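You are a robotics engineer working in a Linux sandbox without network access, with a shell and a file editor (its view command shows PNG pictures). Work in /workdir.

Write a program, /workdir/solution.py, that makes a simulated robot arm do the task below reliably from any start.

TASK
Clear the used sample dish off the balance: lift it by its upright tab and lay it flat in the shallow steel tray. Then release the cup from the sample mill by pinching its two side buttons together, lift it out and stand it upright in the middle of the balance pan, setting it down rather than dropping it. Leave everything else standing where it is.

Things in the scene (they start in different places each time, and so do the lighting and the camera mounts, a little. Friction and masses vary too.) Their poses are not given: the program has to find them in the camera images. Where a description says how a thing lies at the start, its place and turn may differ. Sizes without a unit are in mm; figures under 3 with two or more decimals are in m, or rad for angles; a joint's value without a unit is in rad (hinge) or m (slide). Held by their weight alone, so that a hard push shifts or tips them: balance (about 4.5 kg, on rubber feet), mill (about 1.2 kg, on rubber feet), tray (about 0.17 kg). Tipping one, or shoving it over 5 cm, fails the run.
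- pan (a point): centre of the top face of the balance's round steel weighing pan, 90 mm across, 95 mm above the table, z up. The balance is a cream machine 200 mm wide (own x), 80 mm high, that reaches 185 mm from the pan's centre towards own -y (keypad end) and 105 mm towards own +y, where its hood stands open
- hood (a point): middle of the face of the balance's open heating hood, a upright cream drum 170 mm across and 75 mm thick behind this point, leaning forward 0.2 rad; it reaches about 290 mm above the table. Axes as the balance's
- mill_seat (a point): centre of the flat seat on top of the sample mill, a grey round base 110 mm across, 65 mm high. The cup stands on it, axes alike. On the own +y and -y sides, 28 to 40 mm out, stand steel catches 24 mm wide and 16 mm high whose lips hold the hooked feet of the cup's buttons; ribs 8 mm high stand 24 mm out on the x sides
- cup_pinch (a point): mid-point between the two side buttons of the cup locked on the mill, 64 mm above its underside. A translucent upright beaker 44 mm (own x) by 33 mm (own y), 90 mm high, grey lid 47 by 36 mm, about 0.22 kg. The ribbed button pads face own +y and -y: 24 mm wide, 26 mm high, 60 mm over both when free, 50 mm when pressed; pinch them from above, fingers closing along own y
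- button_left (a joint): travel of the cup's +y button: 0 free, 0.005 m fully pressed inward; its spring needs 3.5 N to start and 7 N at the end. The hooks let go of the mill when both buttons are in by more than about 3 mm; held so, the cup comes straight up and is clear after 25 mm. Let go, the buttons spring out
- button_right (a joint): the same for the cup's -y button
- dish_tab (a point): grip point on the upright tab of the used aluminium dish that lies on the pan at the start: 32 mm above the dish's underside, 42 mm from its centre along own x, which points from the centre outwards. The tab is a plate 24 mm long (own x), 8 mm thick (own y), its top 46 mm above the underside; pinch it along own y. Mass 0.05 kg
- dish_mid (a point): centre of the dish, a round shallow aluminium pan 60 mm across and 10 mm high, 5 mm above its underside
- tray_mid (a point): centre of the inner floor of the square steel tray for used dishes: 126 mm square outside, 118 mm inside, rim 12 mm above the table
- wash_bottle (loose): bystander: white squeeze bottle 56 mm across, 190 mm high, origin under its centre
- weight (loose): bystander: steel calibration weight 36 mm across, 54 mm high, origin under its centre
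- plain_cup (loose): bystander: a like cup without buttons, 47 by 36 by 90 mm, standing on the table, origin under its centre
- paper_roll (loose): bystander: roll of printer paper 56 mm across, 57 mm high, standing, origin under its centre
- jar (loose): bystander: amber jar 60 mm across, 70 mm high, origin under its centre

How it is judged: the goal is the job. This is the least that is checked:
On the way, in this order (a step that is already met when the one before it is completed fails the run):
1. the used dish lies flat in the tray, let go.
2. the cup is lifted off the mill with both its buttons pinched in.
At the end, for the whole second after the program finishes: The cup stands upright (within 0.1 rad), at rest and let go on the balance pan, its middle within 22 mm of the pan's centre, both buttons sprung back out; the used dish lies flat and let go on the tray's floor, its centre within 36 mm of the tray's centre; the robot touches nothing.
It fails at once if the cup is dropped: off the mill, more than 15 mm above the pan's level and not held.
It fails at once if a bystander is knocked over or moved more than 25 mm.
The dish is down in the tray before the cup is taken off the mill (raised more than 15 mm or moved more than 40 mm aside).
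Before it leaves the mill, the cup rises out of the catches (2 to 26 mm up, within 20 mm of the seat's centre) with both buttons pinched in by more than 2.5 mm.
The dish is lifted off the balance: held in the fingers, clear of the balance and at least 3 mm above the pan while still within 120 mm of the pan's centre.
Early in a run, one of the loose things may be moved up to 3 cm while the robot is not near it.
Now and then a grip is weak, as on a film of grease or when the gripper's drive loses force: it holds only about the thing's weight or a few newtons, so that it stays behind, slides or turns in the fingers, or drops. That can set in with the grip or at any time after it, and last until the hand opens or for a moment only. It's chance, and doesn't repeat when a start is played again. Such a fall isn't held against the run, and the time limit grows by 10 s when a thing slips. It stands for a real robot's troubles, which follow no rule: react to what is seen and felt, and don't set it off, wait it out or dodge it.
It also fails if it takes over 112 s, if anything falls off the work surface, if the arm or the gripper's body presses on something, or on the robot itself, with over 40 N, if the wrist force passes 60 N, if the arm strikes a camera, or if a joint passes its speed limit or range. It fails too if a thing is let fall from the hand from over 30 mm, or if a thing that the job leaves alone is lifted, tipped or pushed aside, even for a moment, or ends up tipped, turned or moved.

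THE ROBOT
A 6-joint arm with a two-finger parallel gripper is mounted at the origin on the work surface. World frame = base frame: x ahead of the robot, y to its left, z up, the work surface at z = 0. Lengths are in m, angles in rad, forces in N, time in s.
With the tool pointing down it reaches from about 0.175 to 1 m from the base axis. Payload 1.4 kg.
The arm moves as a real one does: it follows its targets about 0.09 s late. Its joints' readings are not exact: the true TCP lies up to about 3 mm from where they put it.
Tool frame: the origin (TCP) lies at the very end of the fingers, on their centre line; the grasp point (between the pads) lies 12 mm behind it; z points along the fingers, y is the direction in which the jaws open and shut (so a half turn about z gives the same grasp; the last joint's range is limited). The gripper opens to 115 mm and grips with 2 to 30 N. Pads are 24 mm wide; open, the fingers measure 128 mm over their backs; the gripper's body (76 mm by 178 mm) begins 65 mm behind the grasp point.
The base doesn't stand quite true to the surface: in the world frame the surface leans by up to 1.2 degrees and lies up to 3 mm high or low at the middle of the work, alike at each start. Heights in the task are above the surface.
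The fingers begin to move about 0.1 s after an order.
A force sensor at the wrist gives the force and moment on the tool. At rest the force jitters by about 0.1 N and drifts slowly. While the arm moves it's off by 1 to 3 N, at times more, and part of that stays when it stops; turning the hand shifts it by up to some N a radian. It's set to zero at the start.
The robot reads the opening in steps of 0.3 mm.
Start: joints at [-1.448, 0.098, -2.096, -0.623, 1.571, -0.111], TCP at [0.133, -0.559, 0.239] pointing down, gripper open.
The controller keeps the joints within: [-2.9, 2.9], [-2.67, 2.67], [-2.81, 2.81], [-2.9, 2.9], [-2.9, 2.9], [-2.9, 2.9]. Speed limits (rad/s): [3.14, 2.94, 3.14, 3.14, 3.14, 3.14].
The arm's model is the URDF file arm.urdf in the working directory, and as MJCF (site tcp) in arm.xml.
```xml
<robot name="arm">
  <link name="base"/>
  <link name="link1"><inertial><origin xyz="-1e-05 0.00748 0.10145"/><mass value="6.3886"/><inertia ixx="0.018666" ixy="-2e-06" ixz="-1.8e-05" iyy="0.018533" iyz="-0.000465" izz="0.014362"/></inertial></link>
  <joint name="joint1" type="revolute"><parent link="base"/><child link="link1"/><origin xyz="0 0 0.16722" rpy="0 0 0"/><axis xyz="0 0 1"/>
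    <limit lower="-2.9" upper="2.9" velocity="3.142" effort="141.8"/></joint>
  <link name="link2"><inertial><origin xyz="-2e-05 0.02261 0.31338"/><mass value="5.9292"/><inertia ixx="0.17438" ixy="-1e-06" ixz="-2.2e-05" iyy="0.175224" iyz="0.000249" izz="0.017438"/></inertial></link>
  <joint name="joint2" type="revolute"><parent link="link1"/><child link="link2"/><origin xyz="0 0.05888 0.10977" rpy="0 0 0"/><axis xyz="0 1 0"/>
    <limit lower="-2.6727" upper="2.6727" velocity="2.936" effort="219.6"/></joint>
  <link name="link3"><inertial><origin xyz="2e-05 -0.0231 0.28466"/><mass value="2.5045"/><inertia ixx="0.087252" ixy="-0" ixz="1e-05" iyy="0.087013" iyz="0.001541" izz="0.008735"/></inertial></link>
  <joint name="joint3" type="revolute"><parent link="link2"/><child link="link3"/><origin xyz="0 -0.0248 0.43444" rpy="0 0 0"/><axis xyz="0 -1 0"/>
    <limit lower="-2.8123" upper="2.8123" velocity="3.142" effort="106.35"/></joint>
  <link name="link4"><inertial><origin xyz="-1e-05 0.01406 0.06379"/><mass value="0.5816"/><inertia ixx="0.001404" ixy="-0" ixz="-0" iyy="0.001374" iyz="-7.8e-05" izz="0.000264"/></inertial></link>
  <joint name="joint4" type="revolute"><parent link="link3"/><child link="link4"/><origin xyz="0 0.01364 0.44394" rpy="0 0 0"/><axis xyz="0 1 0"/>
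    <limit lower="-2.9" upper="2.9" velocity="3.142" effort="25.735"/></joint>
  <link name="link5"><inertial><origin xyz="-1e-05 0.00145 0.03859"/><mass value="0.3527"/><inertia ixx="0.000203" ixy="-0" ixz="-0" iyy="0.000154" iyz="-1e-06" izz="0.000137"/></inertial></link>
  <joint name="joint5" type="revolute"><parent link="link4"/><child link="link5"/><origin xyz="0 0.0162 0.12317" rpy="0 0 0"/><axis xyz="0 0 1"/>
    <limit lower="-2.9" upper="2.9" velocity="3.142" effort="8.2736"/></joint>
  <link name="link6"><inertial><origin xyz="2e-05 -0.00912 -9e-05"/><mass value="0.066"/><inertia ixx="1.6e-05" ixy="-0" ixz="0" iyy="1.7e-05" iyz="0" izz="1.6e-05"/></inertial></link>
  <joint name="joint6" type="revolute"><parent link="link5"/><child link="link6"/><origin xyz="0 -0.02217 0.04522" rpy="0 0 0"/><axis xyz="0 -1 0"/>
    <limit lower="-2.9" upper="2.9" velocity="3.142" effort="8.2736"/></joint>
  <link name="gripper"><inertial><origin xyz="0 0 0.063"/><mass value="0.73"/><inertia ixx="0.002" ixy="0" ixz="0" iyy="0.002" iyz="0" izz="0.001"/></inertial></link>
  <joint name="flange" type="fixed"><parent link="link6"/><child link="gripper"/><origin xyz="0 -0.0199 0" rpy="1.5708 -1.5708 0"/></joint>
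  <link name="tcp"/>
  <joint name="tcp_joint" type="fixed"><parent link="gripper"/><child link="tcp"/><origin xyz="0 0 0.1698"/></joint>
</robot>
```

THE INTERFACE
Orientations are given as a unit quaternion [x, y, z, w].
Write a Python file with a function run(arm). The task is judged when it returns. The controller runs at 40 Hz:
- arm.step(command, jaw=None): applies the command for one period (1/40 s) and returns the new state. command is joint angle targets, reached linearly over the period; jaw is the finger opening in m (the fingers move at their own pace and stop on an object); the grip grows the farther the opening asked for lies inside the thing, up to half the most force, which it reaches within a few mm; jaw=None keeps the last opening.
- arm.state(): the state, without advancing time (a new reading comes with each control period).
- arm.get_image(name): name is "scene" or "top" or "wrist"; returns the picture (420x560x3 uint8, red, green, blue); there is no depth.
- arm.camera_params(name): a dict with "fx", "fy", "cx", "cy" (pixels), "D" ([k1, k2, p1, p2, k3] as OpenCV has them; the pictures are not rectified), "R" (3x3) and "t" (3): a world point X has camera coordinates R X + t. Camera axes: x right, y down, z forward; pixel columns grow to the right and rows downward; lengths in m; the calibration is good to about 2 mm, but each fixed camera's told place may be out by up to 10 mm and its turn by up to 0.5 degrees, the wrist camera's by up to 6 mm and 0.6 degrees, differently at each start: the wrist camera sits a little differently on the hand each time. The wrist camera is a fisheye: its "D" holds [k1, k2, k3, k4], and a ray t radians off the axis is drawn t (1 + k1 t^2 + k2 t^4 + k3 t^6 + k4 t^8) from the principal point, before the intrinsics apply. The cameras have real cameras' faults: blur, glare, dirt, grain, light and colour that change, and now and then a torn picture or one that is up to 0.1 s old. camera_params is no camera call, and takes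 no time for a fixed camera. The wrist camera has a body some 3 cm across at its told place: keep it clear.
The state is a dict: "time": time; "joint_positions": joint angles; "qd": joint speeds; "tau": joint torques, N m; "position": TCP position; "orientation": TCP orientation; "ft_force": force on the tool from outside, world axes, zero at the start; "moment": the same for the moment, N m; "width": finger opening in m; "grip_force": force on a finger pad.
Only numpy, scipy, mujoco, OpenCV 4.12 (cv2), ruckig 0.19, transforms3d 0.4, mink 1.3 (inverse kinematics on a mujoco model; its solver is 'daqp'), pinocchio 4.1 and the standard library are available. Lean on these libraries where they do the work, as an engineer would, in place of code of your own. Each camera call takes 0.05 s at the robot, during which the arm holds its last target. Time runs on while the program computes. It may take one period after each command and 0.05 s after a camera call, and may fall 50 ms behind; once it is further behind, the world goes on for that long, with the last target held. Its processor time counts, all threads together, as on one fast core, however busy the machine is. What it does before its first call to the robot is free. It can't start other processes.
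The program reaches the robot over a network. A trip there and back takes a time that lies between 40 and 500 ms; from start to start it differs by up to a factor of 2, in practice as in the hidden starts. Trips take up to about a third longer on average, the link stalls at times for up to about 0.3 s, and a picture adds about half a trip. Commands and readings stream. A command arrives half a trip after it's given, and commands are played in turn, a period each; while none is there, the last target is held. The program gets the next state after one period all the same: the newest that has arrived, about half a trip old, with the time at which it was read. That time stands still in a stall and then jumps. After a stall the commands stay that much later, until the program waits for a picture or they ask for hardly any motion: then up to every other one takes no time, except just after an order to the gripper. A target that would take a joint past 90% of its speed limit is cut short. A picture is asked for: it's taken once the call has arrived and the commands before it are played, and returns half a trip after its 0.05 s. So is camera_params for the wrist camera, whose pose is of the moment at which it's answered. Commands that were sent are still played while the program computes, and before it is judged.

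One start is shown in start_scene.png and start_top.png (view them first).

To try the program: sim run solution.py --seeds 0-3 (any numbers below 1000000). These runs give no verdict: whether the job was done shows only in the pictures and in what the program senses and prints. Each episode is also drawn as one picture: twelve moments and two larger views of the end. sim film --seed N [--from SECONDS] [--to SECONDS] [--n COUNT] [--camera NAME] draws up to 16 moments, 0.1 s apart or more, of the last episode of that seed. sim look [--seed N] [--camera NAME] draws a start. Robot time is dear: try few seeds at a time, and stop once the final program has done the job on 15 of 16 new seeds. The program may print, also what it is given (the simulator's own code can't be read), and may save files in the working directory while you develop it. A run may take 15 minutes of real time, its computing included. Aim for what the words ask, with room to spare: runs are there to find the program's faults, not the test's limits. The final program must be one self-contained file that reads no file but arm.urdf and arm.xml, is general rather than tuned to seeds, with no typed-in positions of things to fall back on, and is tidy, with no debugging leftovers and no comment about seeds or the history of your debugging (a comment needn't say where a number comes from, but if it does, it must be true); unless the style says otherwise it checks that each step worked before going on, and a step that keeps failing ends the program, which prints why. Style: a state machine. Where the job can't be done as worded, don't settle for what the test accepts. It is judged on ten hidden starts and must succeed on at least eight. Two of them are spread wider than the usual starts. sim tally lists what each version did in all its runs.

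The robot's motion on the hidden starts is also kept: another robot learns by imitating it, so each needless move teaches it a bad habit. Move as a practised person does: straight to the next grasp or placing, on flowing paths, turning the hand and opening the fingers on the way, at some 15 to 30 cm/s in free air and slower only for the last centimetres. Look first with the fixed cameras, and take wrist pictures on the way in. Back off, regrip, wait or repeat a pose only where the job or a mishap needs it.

View /workdir/start_scene.png

View /workdir/start_top.png

```bash
cd /workdir; ls -la; cat arm.xml; sim --help; nproc; python -V
```

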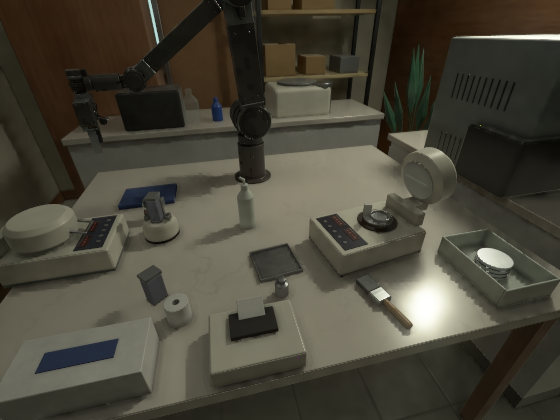

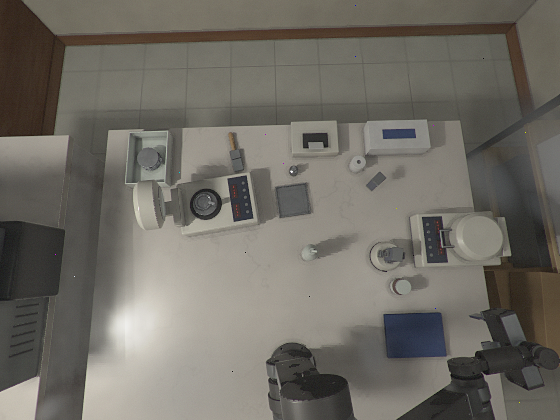

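```text
total 576
drwxr-xr-x  3 agent agent   4096 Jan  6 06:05 .
drwxr-xr-x 23 root  root    4096 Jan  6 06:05 ..
-rw-r--r--  1 agent agent   3050 Jan  1  1970 arm.urdf
-rw-r--r--  1 agent agent   2087 Jan  1  1970 arm.xml
drwxr-xr-x  2 agent agent   4096 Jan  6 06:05 pics
-rw-r--r--  1 agent agent 227470 Jan  1  1970 start_scene.png
-rw-r--r--  1 agent agent 338109 Jan  1  1970 start_top.png
<mujoco model="arm">
  <compiler angle="radian" eulerseq="XYZ"/>
  <worldbody>
    <body name="link1" pos="0 0 0.16722" euler="0 0 0">
      <joint name="joint1" axis="0 0 1" range="-2.9 2.9" armature="4.1"/>
      <inertial pos="-1e-05 0.00748 0.10145" mass="6.3886" fullinertia="0.018666 0.018533 0.014362 -2e-06 -1.8e-05 -0.000465"/>
      <body name="link2" pos="0 0.05888 0.10977" euler="0 0 0">
        <joint name="joint2" axis="0 1 0" range="-2.6727 2.6727" armature="10.9"/>
        <inertial pos="-2e-05 0.02261 0.31338" mass="5.9292" fullinertia="0.17438 0.175224 0.017438 -1e-06 -2.2e-05 0.000249"/>
        <body name="link3" pos="0 -0.0248 0.43444" euler="0 0 0">
          <joint name="joint3" axis="0 -1 0" range="-2.8123 2.8123" armature="3.72"/>
          <inertial pos="2e-05 -0.0231 0.28466" mass="2.5045" fullinertia="0.087252 0.087013 0.008735 -0 1e-05 0.001541"/>
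          <body name="link4" pos="0 0.01364 0.44394" euler="0 0 0">
            <joint name="joint4" axis="0 1 0" range="-2.9 2.9" armature="0.237"/>
            <inertial pos="-1e-05 0.01406 0.06379" mass="0.5816" fullinertia="0.001404 0.001374 0.000264 -0 -0 -7.8e-05"/>
            <body name="link5" pos="0 0.0162 0.12317" euler="0 0 0">
              <joint name="joint5" axis="0 0 1" range="-2.9 2.9" armature="0.0234"/>
              <inertial pos="-1e-05 0.00145 0.03859" mass="0.3527" fullinertia="0.000203 0.000154 0.000137 -0 -0 -1e-06"/>
              <body name="link6" pos="0 -0.02217 0.04522" euler="0 0 0">
                <joint name="joint6" axis="0 -1 0" range="-2.9 2.9" armature="0.0195"/>
                <inertial pos="2e-05 -0.00912 -9e-05" mass="0.066" fullinertia="1.6e-05 1.7e-05 1.6e-05 -0 0 0"/>
                <body name="gripper" pos="0 -0.0199 0" euler="1.5708 -1.5708 0">
                  <inertial pos="0 0 0.063" mass="0.73" diaginertia="0.002 0.002 0.001"/>
                  <site name="tcp" pos="0 0 0.1698"/>
                </body>
              </body>
            </body>
          </body>
        </body>
      </body>
    </body>
  </worldbody>
</mujoco>usage: sim [-h] {run,look,film,tally} ...

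positional arguments:
  {run,look,film,tally}

options:
  -h, --help            show this help message and exit
4
Python 3.13.15
```

```bash
cd /workdir; sim run --help; sim look --help; sim film --help; sim tally --help; ls pics; pip list 2>/dev/null
```

```text
usage: sim run [-h] [--seeds SEEDS] [--film] program

positional arguments:
  program

options:
  -h, --help     show this help message and exit
  --seeds SEEDS
  --film
usage: sim look [-h] [--seed SEED] [--camera CAMERA]

options:
  -h, --help       show this help message and exit
  --seed SEED
  --camera CAMERA
usage: sim film [-h] [--seed SEED] [--from START] [--to STOP] [--n N]
                [--camera CAMERA]

options:
  -h, --help       show this help message and exit
  --seed SEED
  --from START
  --to STOP
  --n N
  --camera CAMERA
usage: sim tally [-h] [program]

positional arguments:
  program

options:
  -h, --help  show this help message and exit
```

```bash
cd /workdir; time sim look --seed 1; sim look --seed 1 --camera wrist; sim look --seed 2 --camera top; ls pics
```

```text
picture: /workdir/pics/look_1.png
picture: /workdir/pics/look_2.png
picture: /workdir/pics/look_3.png
look_1.png
look_2.png
look_3.png

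real	0m4.231s
user	0m0.039s
sys	0m0.008s
```

View /workdir/pics/look_1.png

View /workdir/pics/look_2.png

View /workdir/pics/look_3.png

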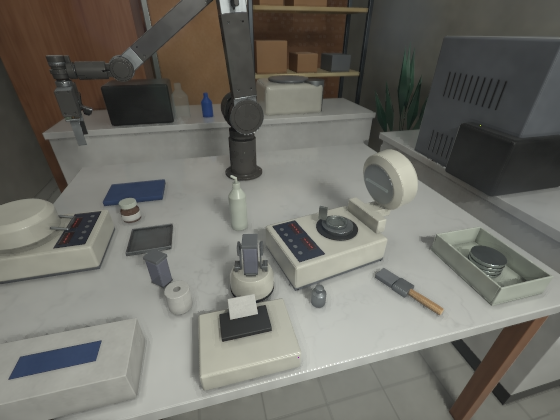

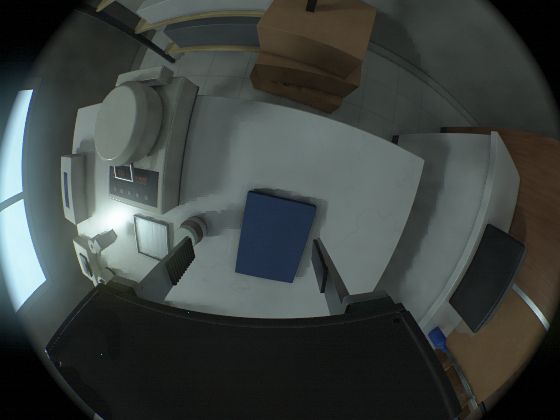

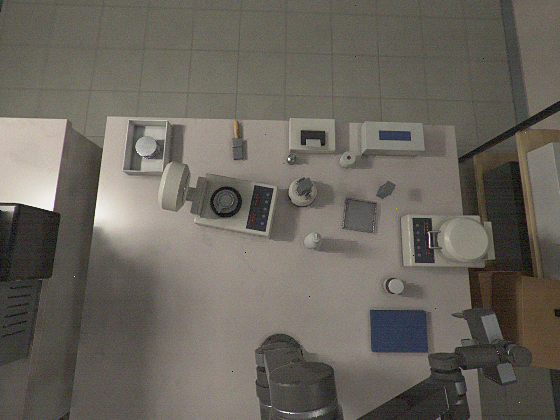

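```bash
cd /workdir; mkdir -p data dev; cat > dev/cap.py <<'E'
import numpy as np, pickle, time, os
def run(arm):
    d={'state':arm.state()}
    for n in ['top','scene','wrist']:
        d[n+'_p']=arm.camera_params(n)
        d[n]=[]
        for k in range(2 if n!='wrist' else 1):
            d[n].append(arm.get_image(n)); print(n,arm.state()['time'])
    i=len(os.listdir('/workdir/data'))
    fn='/workdir/data/c%d.pkl'%time.time_ns()
    pickle.dump(d,open(fn,'wb'))
    print(fn)
    np.set_printoptions(precision=4,suppress=True)
    print(d['state'])
    for n in ['top','scene','wrist']:
        p=d[n+'_p'];print(n,p, -np.array(p['R']).T@p['t'])
E
time sim run dev/cap.py --seeds 0-1; ls data pics
```

```text
seed 0: ran (3.31 s)
  peaks (forces smoothed over 0.04 s; joint_speed as a share of its limit): {'wrist_N': 0.02, 'joint_speed': 0.0}
  printed:
    top 0.2583
    top 0.6167
    scene 0.9833
    scene 1.3417
    wrist 1.9083
    /workdir/data/c1799215588536287744.pkl
    {'time': 0.0, 'joint_positions': array([-1.4484,  0.0986, -2.0972, -0.6224,  1.5708, -0.1114]), 'qd': array([ 0.0006, -0.0004, -0.001 ,  0.0001, -0.0007, -0.0003]), 'tau': array([ -0.1547, -17.2289,  14.2226,  -2.3379,  -0.0129,   0.02  ]), 'position': array([ 0.1331, -0.5586,  0.2373]), 'orientation': array([ 0.7848, -0.6198, -0.0009, -0.0009]), 'ft_force': array([0., 0., 0.]), 'moment': array([-0.    , -0.0006,  0.0003]), 'grip_force': 0.0, 'width': 0.115178}
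    top {'fx': 320.88875, 'fy': 320.94125, 'cx': 280.62, 'cy': 202.71, 'D': array([-0.0328,  0.0366, -0.0002,  0.    , -0.0126]), 'R': array([[-0.0101, -0.9999, -0.0098],
           [-0.981 ,  0.0118, -0.1937],
           [ 0.1938,  0.0076, -0.981 ]]), 't': array([0.0116, 0.582 , 1.1662])} [ 0.345  -0.0042  1.2569]
    scene {'fx': 288.98333333333335, 'fy': 288.98333333333335, 'cx': 279.5, 'cy': 209.5, 'D': array([-0.0033,  0.0014,  0.    ,  0.    ,  0.    ]), 'R': array([[ 0.2113,  0.9772,  0.0197],
           [ 0.5526, -0.1028, -0.8271],
           [-0.8062,  0.1857, -0.5617]]), 't': array([-0.1378, -0.1926,  1.3596])} [ 1.2317 -0.1376  0.6071]
    wrist {'fx': 186.375, 'fy': 186.4625, 'cx': 279.5, 'cy': 209.5, 'D': array([-0.0129, -0.0052,  0.    ,  0.    ]), 'R': array([[-0.9726, -0.2324, -0.0001],
           [-0.2207,  0.9239,  0.3126],
           [-0.0726,  0.304 , -0.9499]]), 't': array([-0.0249,  0.5046,  0.5726])} [ 0.1288 -0.6461  0.3862]
seed 1: ran (3.37 s)
  peaks (forces smoothed over 0.04 s; joint_speed as a share of its limit): {'wrist_N': 0.02, 'joint_speed': 0.0}
  printed:
    top 0.2583
    top 0.6333
    scene 1.0083
    scene 1.375
    wrist 1.9583
    /workdir/data/c1799215587314322492.pkl
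    {'time': 0.0, 'joint_positions': array([-1.4484,  0.0986, -2.0972, -0.6224,  1.5708, -0.1114]), 'qd': array([-0.0003,  0.0002, -0.0008,  0.0006,  0.0018,  0.0008]), 'tau': array([ -0.1438, -17.2947,  14.2474,  -2.3305,   0.0426,   0.0467]), 'position': array([ 0.1331, -0.5586,  0.2373]), 'orientation': array([ 0.7848, -0.6198, -0.0009, -0.0009]), 'ft_force': array([0., 0., 0.]), 'moment': array([0.0065, 0.0043, 0.0024]), 'grip_force': 0.0, 'width': 0.115178}
    top {'fx': 320.88875, 'fy': 320.94125, 'cx': 280.62, 'cy': 202.71, 'D': array([-0.0328,  0.0366, -0.0002,  0.    , -0.0126]), 'R': array([[-0.0196, -0.9996, -0.0186],
           [-0.9791,  0.0229, -0.2019],
           [ 0.2022,  0.0142, -0.9792]]), 't': array([0.0377, 0.5729, 1.183 ])} [0.3225 0.0077 1.2748]
    scene {'fx': 288.98333333333335, 'fy': 288.98333333333335, 'cx': 279.5, 'cy': 209.5, 'D': array([-0.0033,  0.0014,  0.    ,  0.    ,  0.    ]), 'R': array([[ 0.2479,  0.9685,  0.0226],
           [ 0.5196, -0.1133, -0.8469],
           [-0.8177,  0.2217, -0.5313]]), 't': array([-0.167 , -0.182 ,  1.3459])} [ 1.2365 -0.1573  0.5647]
    wrist {'fx': 186.375, 'fy': 186.4625, 'cx': 279.5, 'cy': 209.5, 'D': array([-0.0129, -0.0052,  0.    ,  0.    ]), 'R': array([[-0.9726, -0.2324, -0.0001],
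           [-0.2207,  0.9239,  0.3126],
           [-0.0726,  0.304 , -0.9499]]), 't': array([-0.0248,  0.5046,  0.5726])} [ 0.1288 -0.6461  0.3862]
2 run
data:
c1799215587314322492.pkl
c1799215588536287744.pkl

pics:
look_1.png
look_2.png
look_3.png

real	0m8.590s
user	0m0.050s
sys	0m0.004s
```

```bash
cd /workdir; rm data/*; sed -i '/print(d\[.state/,$d; s/; print(n,arm.*//' dev/cap.py; sim run dev/cap.py --seeds 0-23 > dev/cap.log; python - <<'E'
import re,os
t=open('/workdir/dev/cap.log').read()
for s,f in re.findall(r'seed (\d+):.*?(/workdir/data/c\d+.pkl)',t,re.S): os.rename(f,f'/workdir/data/s{s}.pkl')
print(re.findall(r'ran \((.*?) s',t))
import pickle,cv2,numpy as np
D=[pickle.load(open(f'/workdir/data/s{s}.pkl','rb')) for s in range(24)]
for k in range(2):
  ims=[cv2.resize(d['top'][0][90:370,90:530],None,fx=1.4,fy=1.4,interpolation=cv2.INTER_CUBIC) for d in D[k*12:k*12+12]]
  cv2.imwrite(f'/workdir/dev/top{k}.png',np.vstack([np.hstack(ims[i*3:i*3+3]) for i in range(4)])[...,::-1])
  ims=[d['scene'][0][100:] for d in D[k*12:k*12+12]]
  cv2.imwrite(f'/workdir/dev/sc{k}.png',np.vstack([np.hstack(ims[i*3:i*3+3]) for i in range(4)])[...,::-1])
E
```

View /workdir/dev/top0.png

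View /workdir/dev/top1.png

View /workdir/dev/sc0.png

```text
['3.31', '3.37', '4.48', '3.66', '4.08', '3.55', '3.42', '3.62', '3.3', '3.34', '3.55', '4.38', '3.39', '3.97', '3.11', '4.2', '4.0', '3.93', '3.71', '3.08', '4.02', '3.82', '3.85', '3.44']
```

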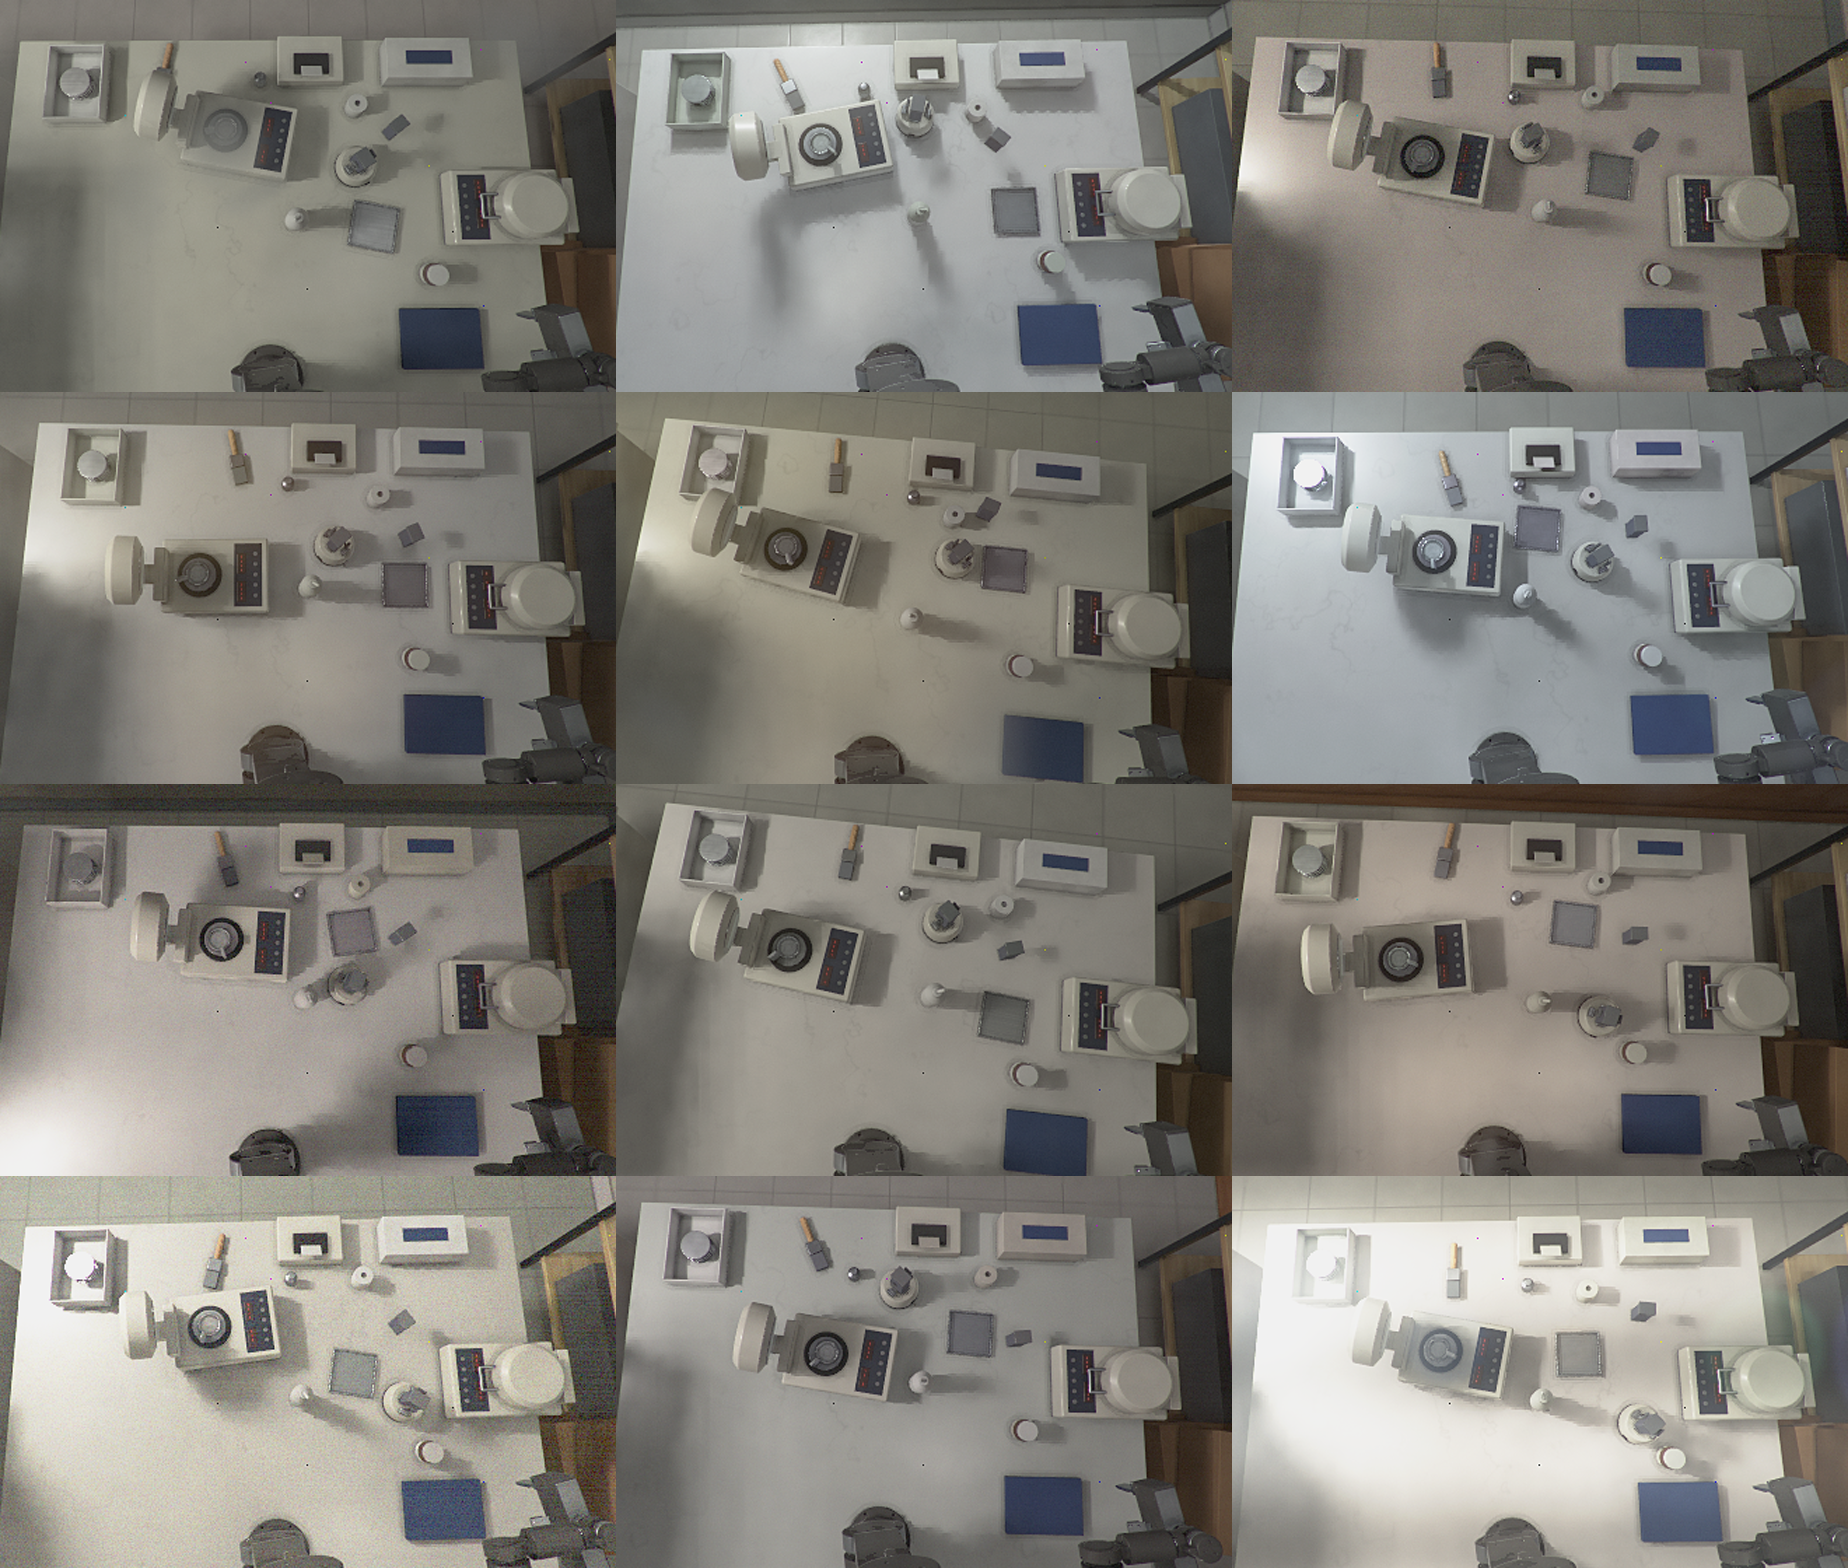

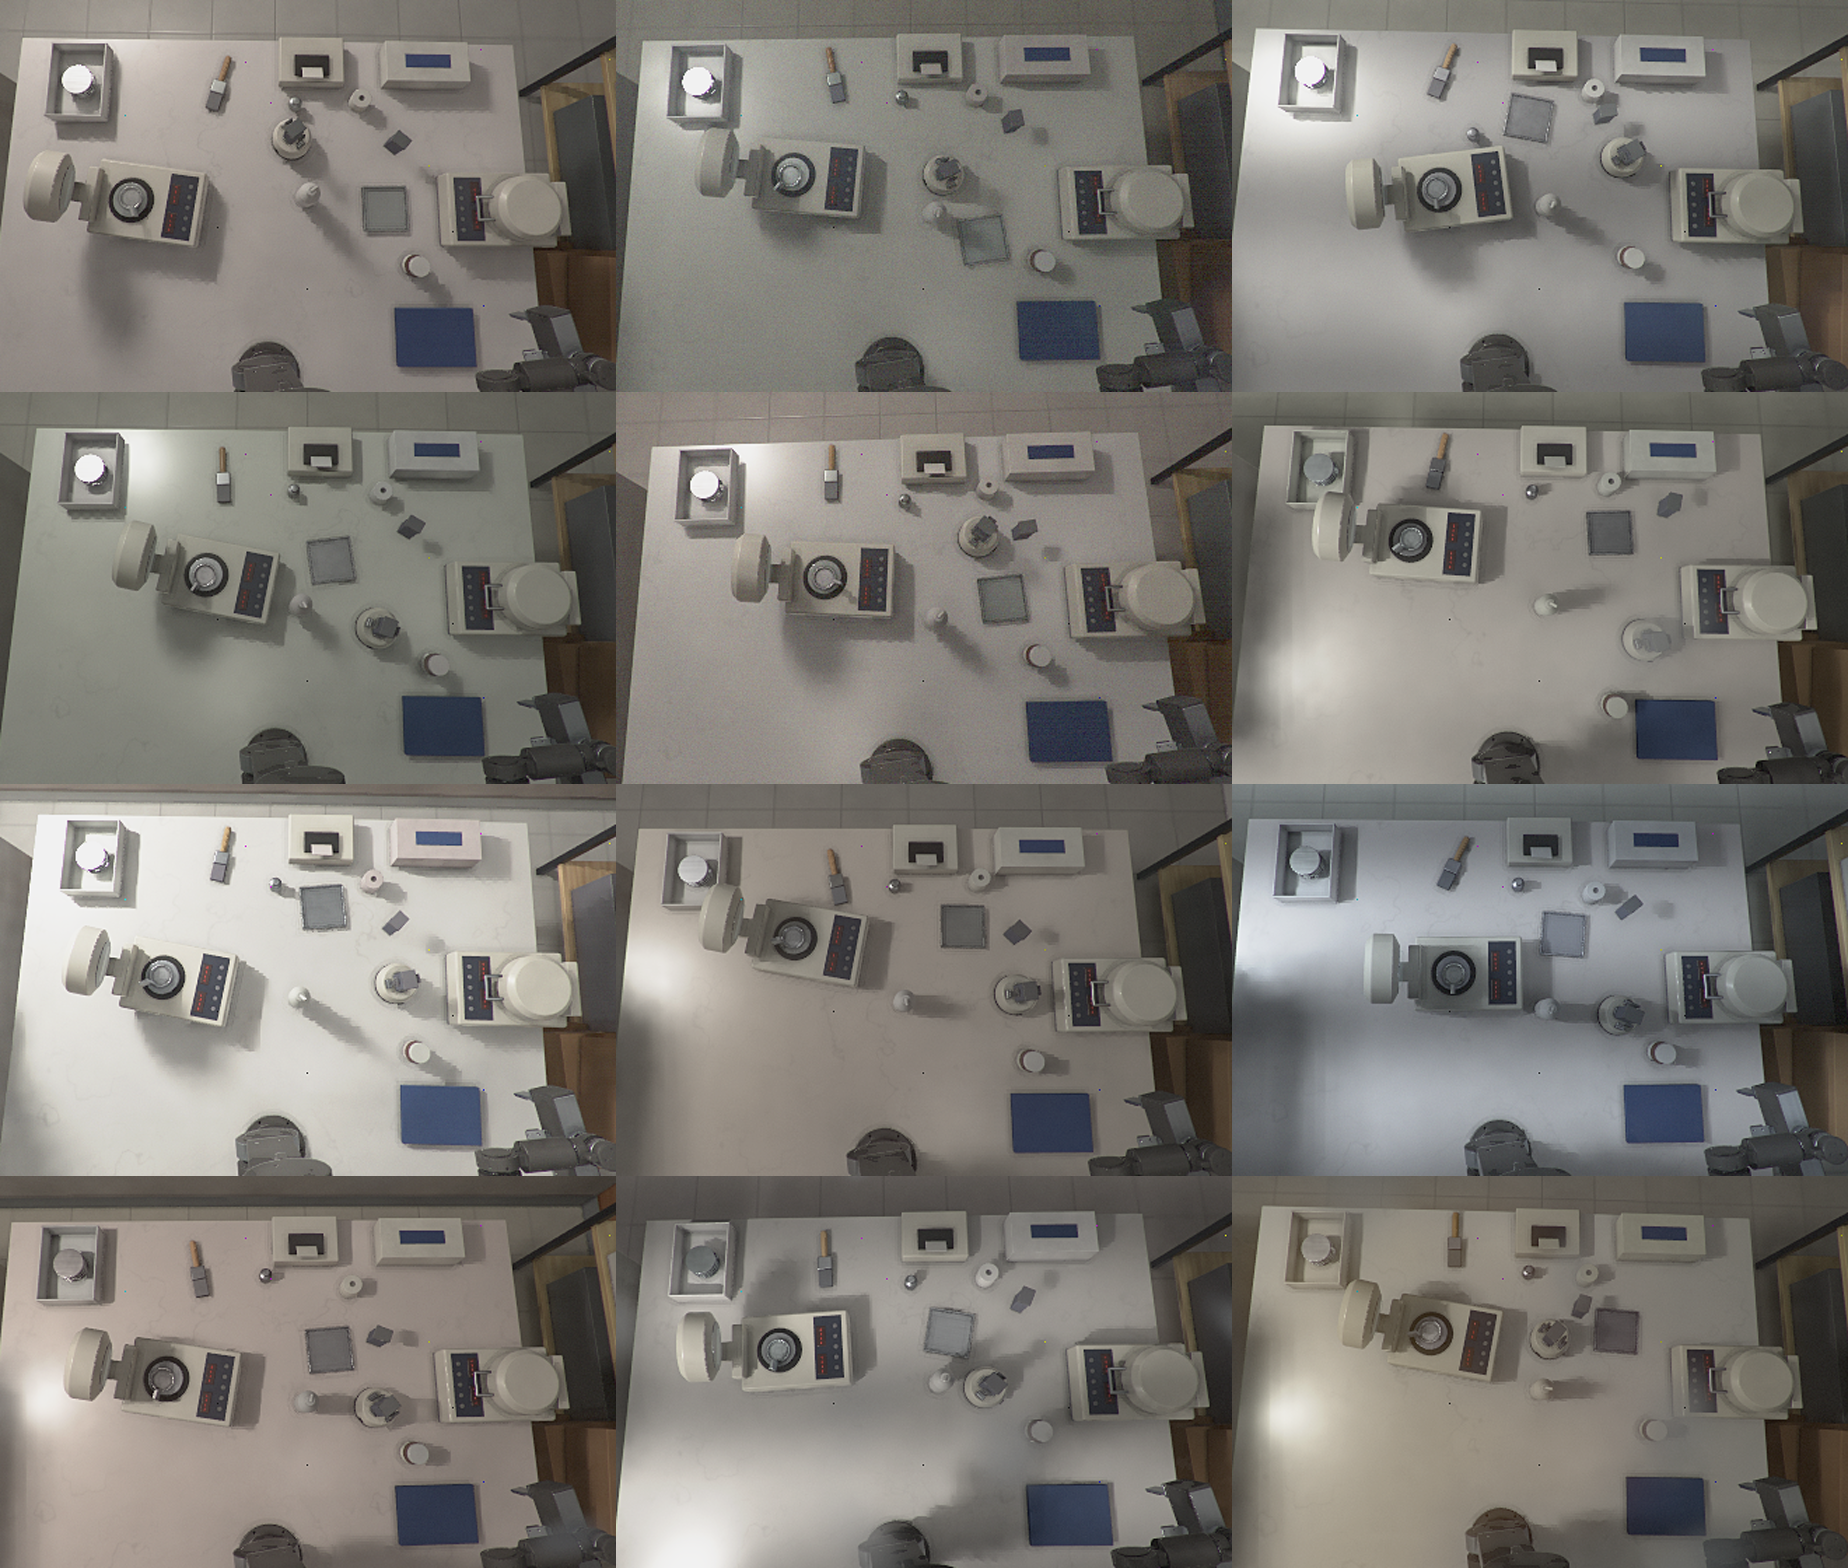

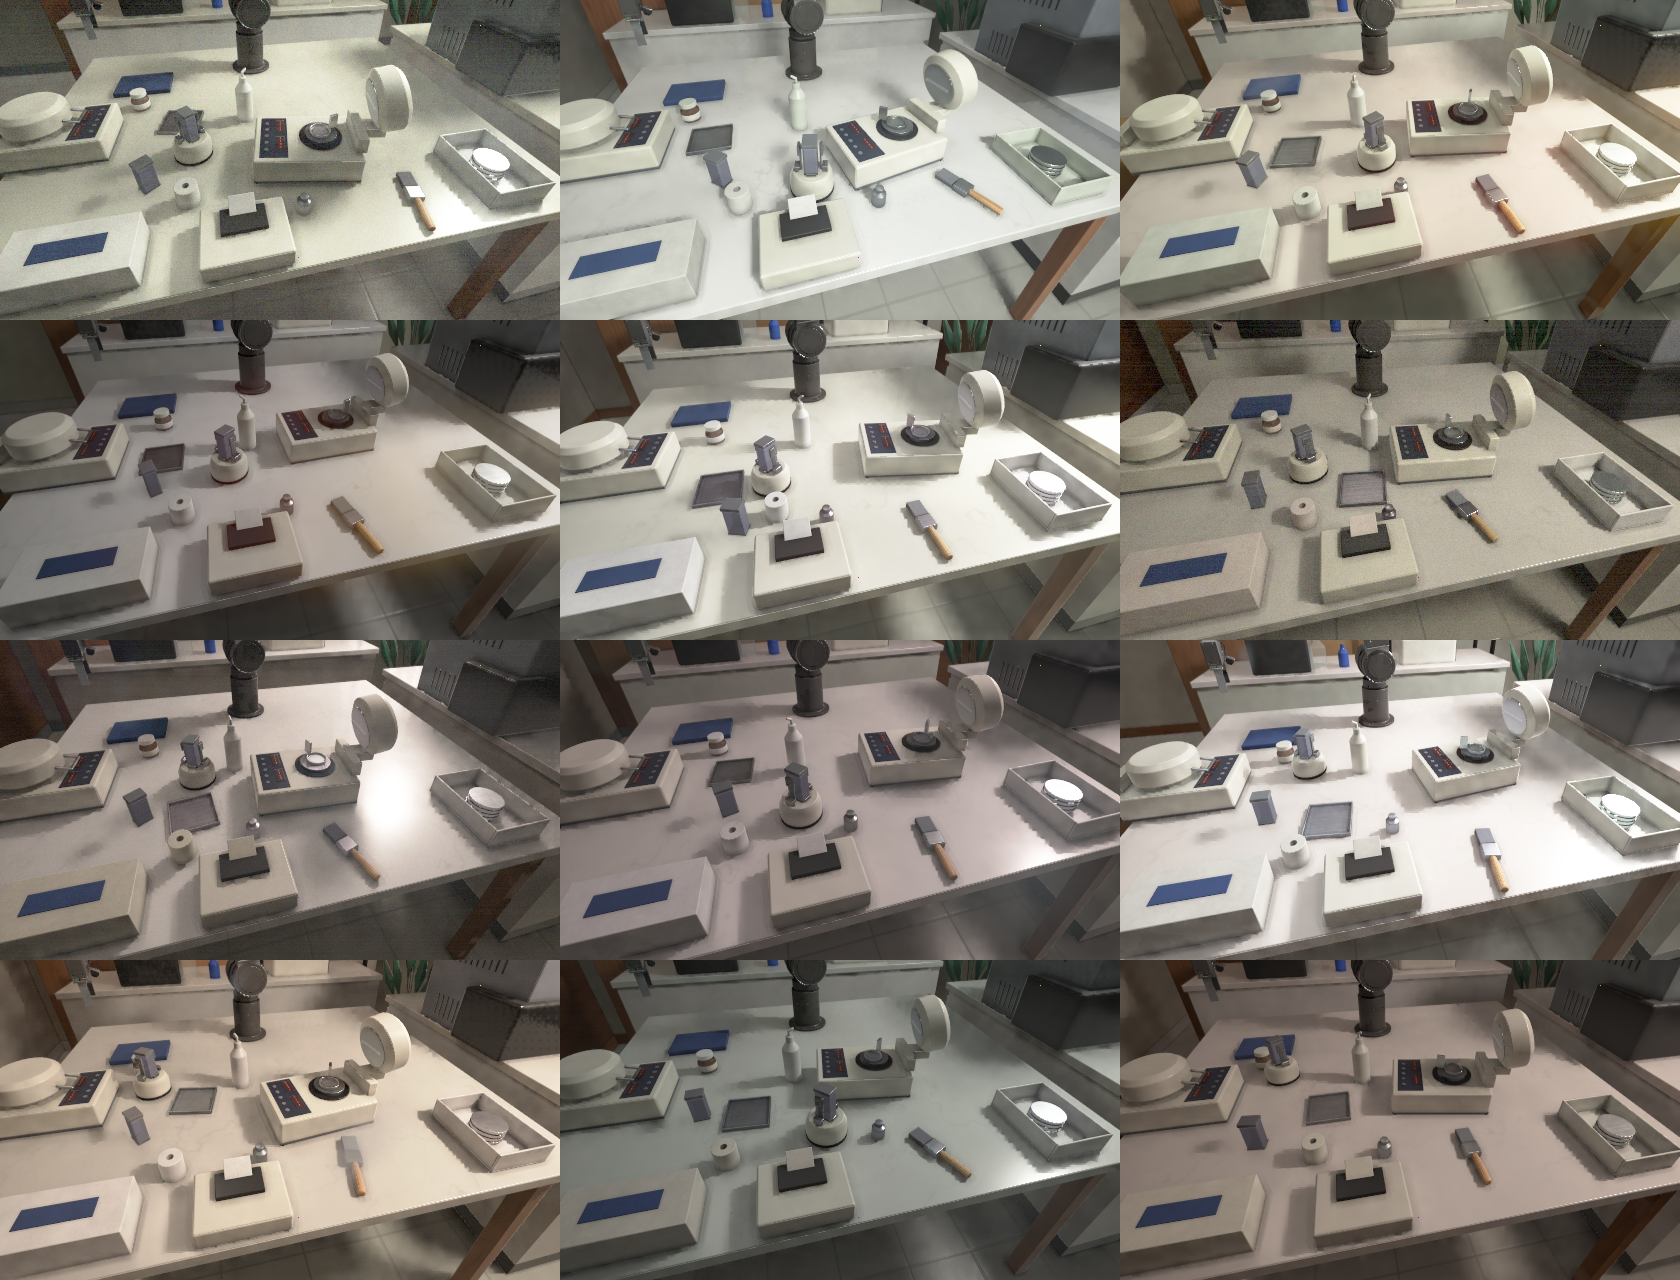

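```bash
cd /workdir; cat > dev/u.py <<'E'
import pickle,cv2,numpy as np
np.set_printoptions(precision=4,suppress=True,linewidth=160)
def load(s): return pickle.load(open(f'/workdir/data/s{s}.pkl','rb'))
def proj(p,X):
    X=np.asarray(X,float); c=X@np.asarray(p['R']).T+p['t']; D=p['D']
    if len(D)==4:
        r=np.hypot(c[...,0],c[...,1])+1e-12; t=np.arctan2(r,c[...,2]); k=t*(1+D[0]*t**2+D[1]*t**4)/r; x,y=c[...,0]*k,c[...,1]*k
    else:
        x,y=c[...,0]/c[...,2],c[...,1]/c[...,2]; r2=x*x+y*y; k=1+D[0]*r2+D[1]*r2**2+D[4]*r2**3; x,y=x*k+2*D[2]*x*y,y*k+D[2]*(r2+2*y*y)
    return np.stack([p['fx']*x+p['cx'],p['fy']*y+p['cy']],-1)
def ortho(im,p,c,z,hx,hy,res,yaw=0):
    a=np.arange(hx,-hx,-res);b=np.arange(hy,-hy,-res);A,B=np.meshgrid(a,b,indexing='ij')
    X=np.stack([c[0]+A*np.cos(yaw)-B*np.sin(yaw),c[1]+A*np.sin(yaw)+B*np.cos(yaw),A*0+z],-1); u=proj(p,X).astype('f4')
    return cv2.remap(im,u[...,0],u[...,1],cv2.INTER_CUBIC)
def sheet(fn,ims,n):
    ims=list(ims)
    while len(ims)%n: ims.append(ims[0]*0)
    cv2.imwrite('/workdir/dev/'+fn,np.vstack([np.hstack(ims[i:i+n]) for i in range(0,len(ims),n)])[...,::-1])
E
cd dev; python - <<'E'
from u import *
ims=[]
for s in (3,1):
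    d=load(s); o=ortho(d['top'][0],d['top_p'],(.5,0),.095,.35,.65,.001)
    for x in range(2,9): cv2.putText(o,str(x/10),(0,int((.85-x/10)*1000)),0,.4,(255,0,0)); o[int((.85-x/10)*1000),::6]=(255,0,0)
    for y in range(-6,7): cv2.putText(o,str(y/10),(int((.65-y/10)*1000),10),0,.4,(255,0,0)); o[::6,int((.65-y/10)*1000)]=(255,0,0)
    ims.append(o)
sheet('a.png',ims,1)
sheet('b.png',[cv2.resize(load(s)['wrist'][0][200:340,130:400],None,fx=2.2,fy=2.2,interpolation=cv2.INTER_CUBIC) for s in range(12)],3)
E
```

View /workdir/dev/a.png

View /workdir/dev/b.png

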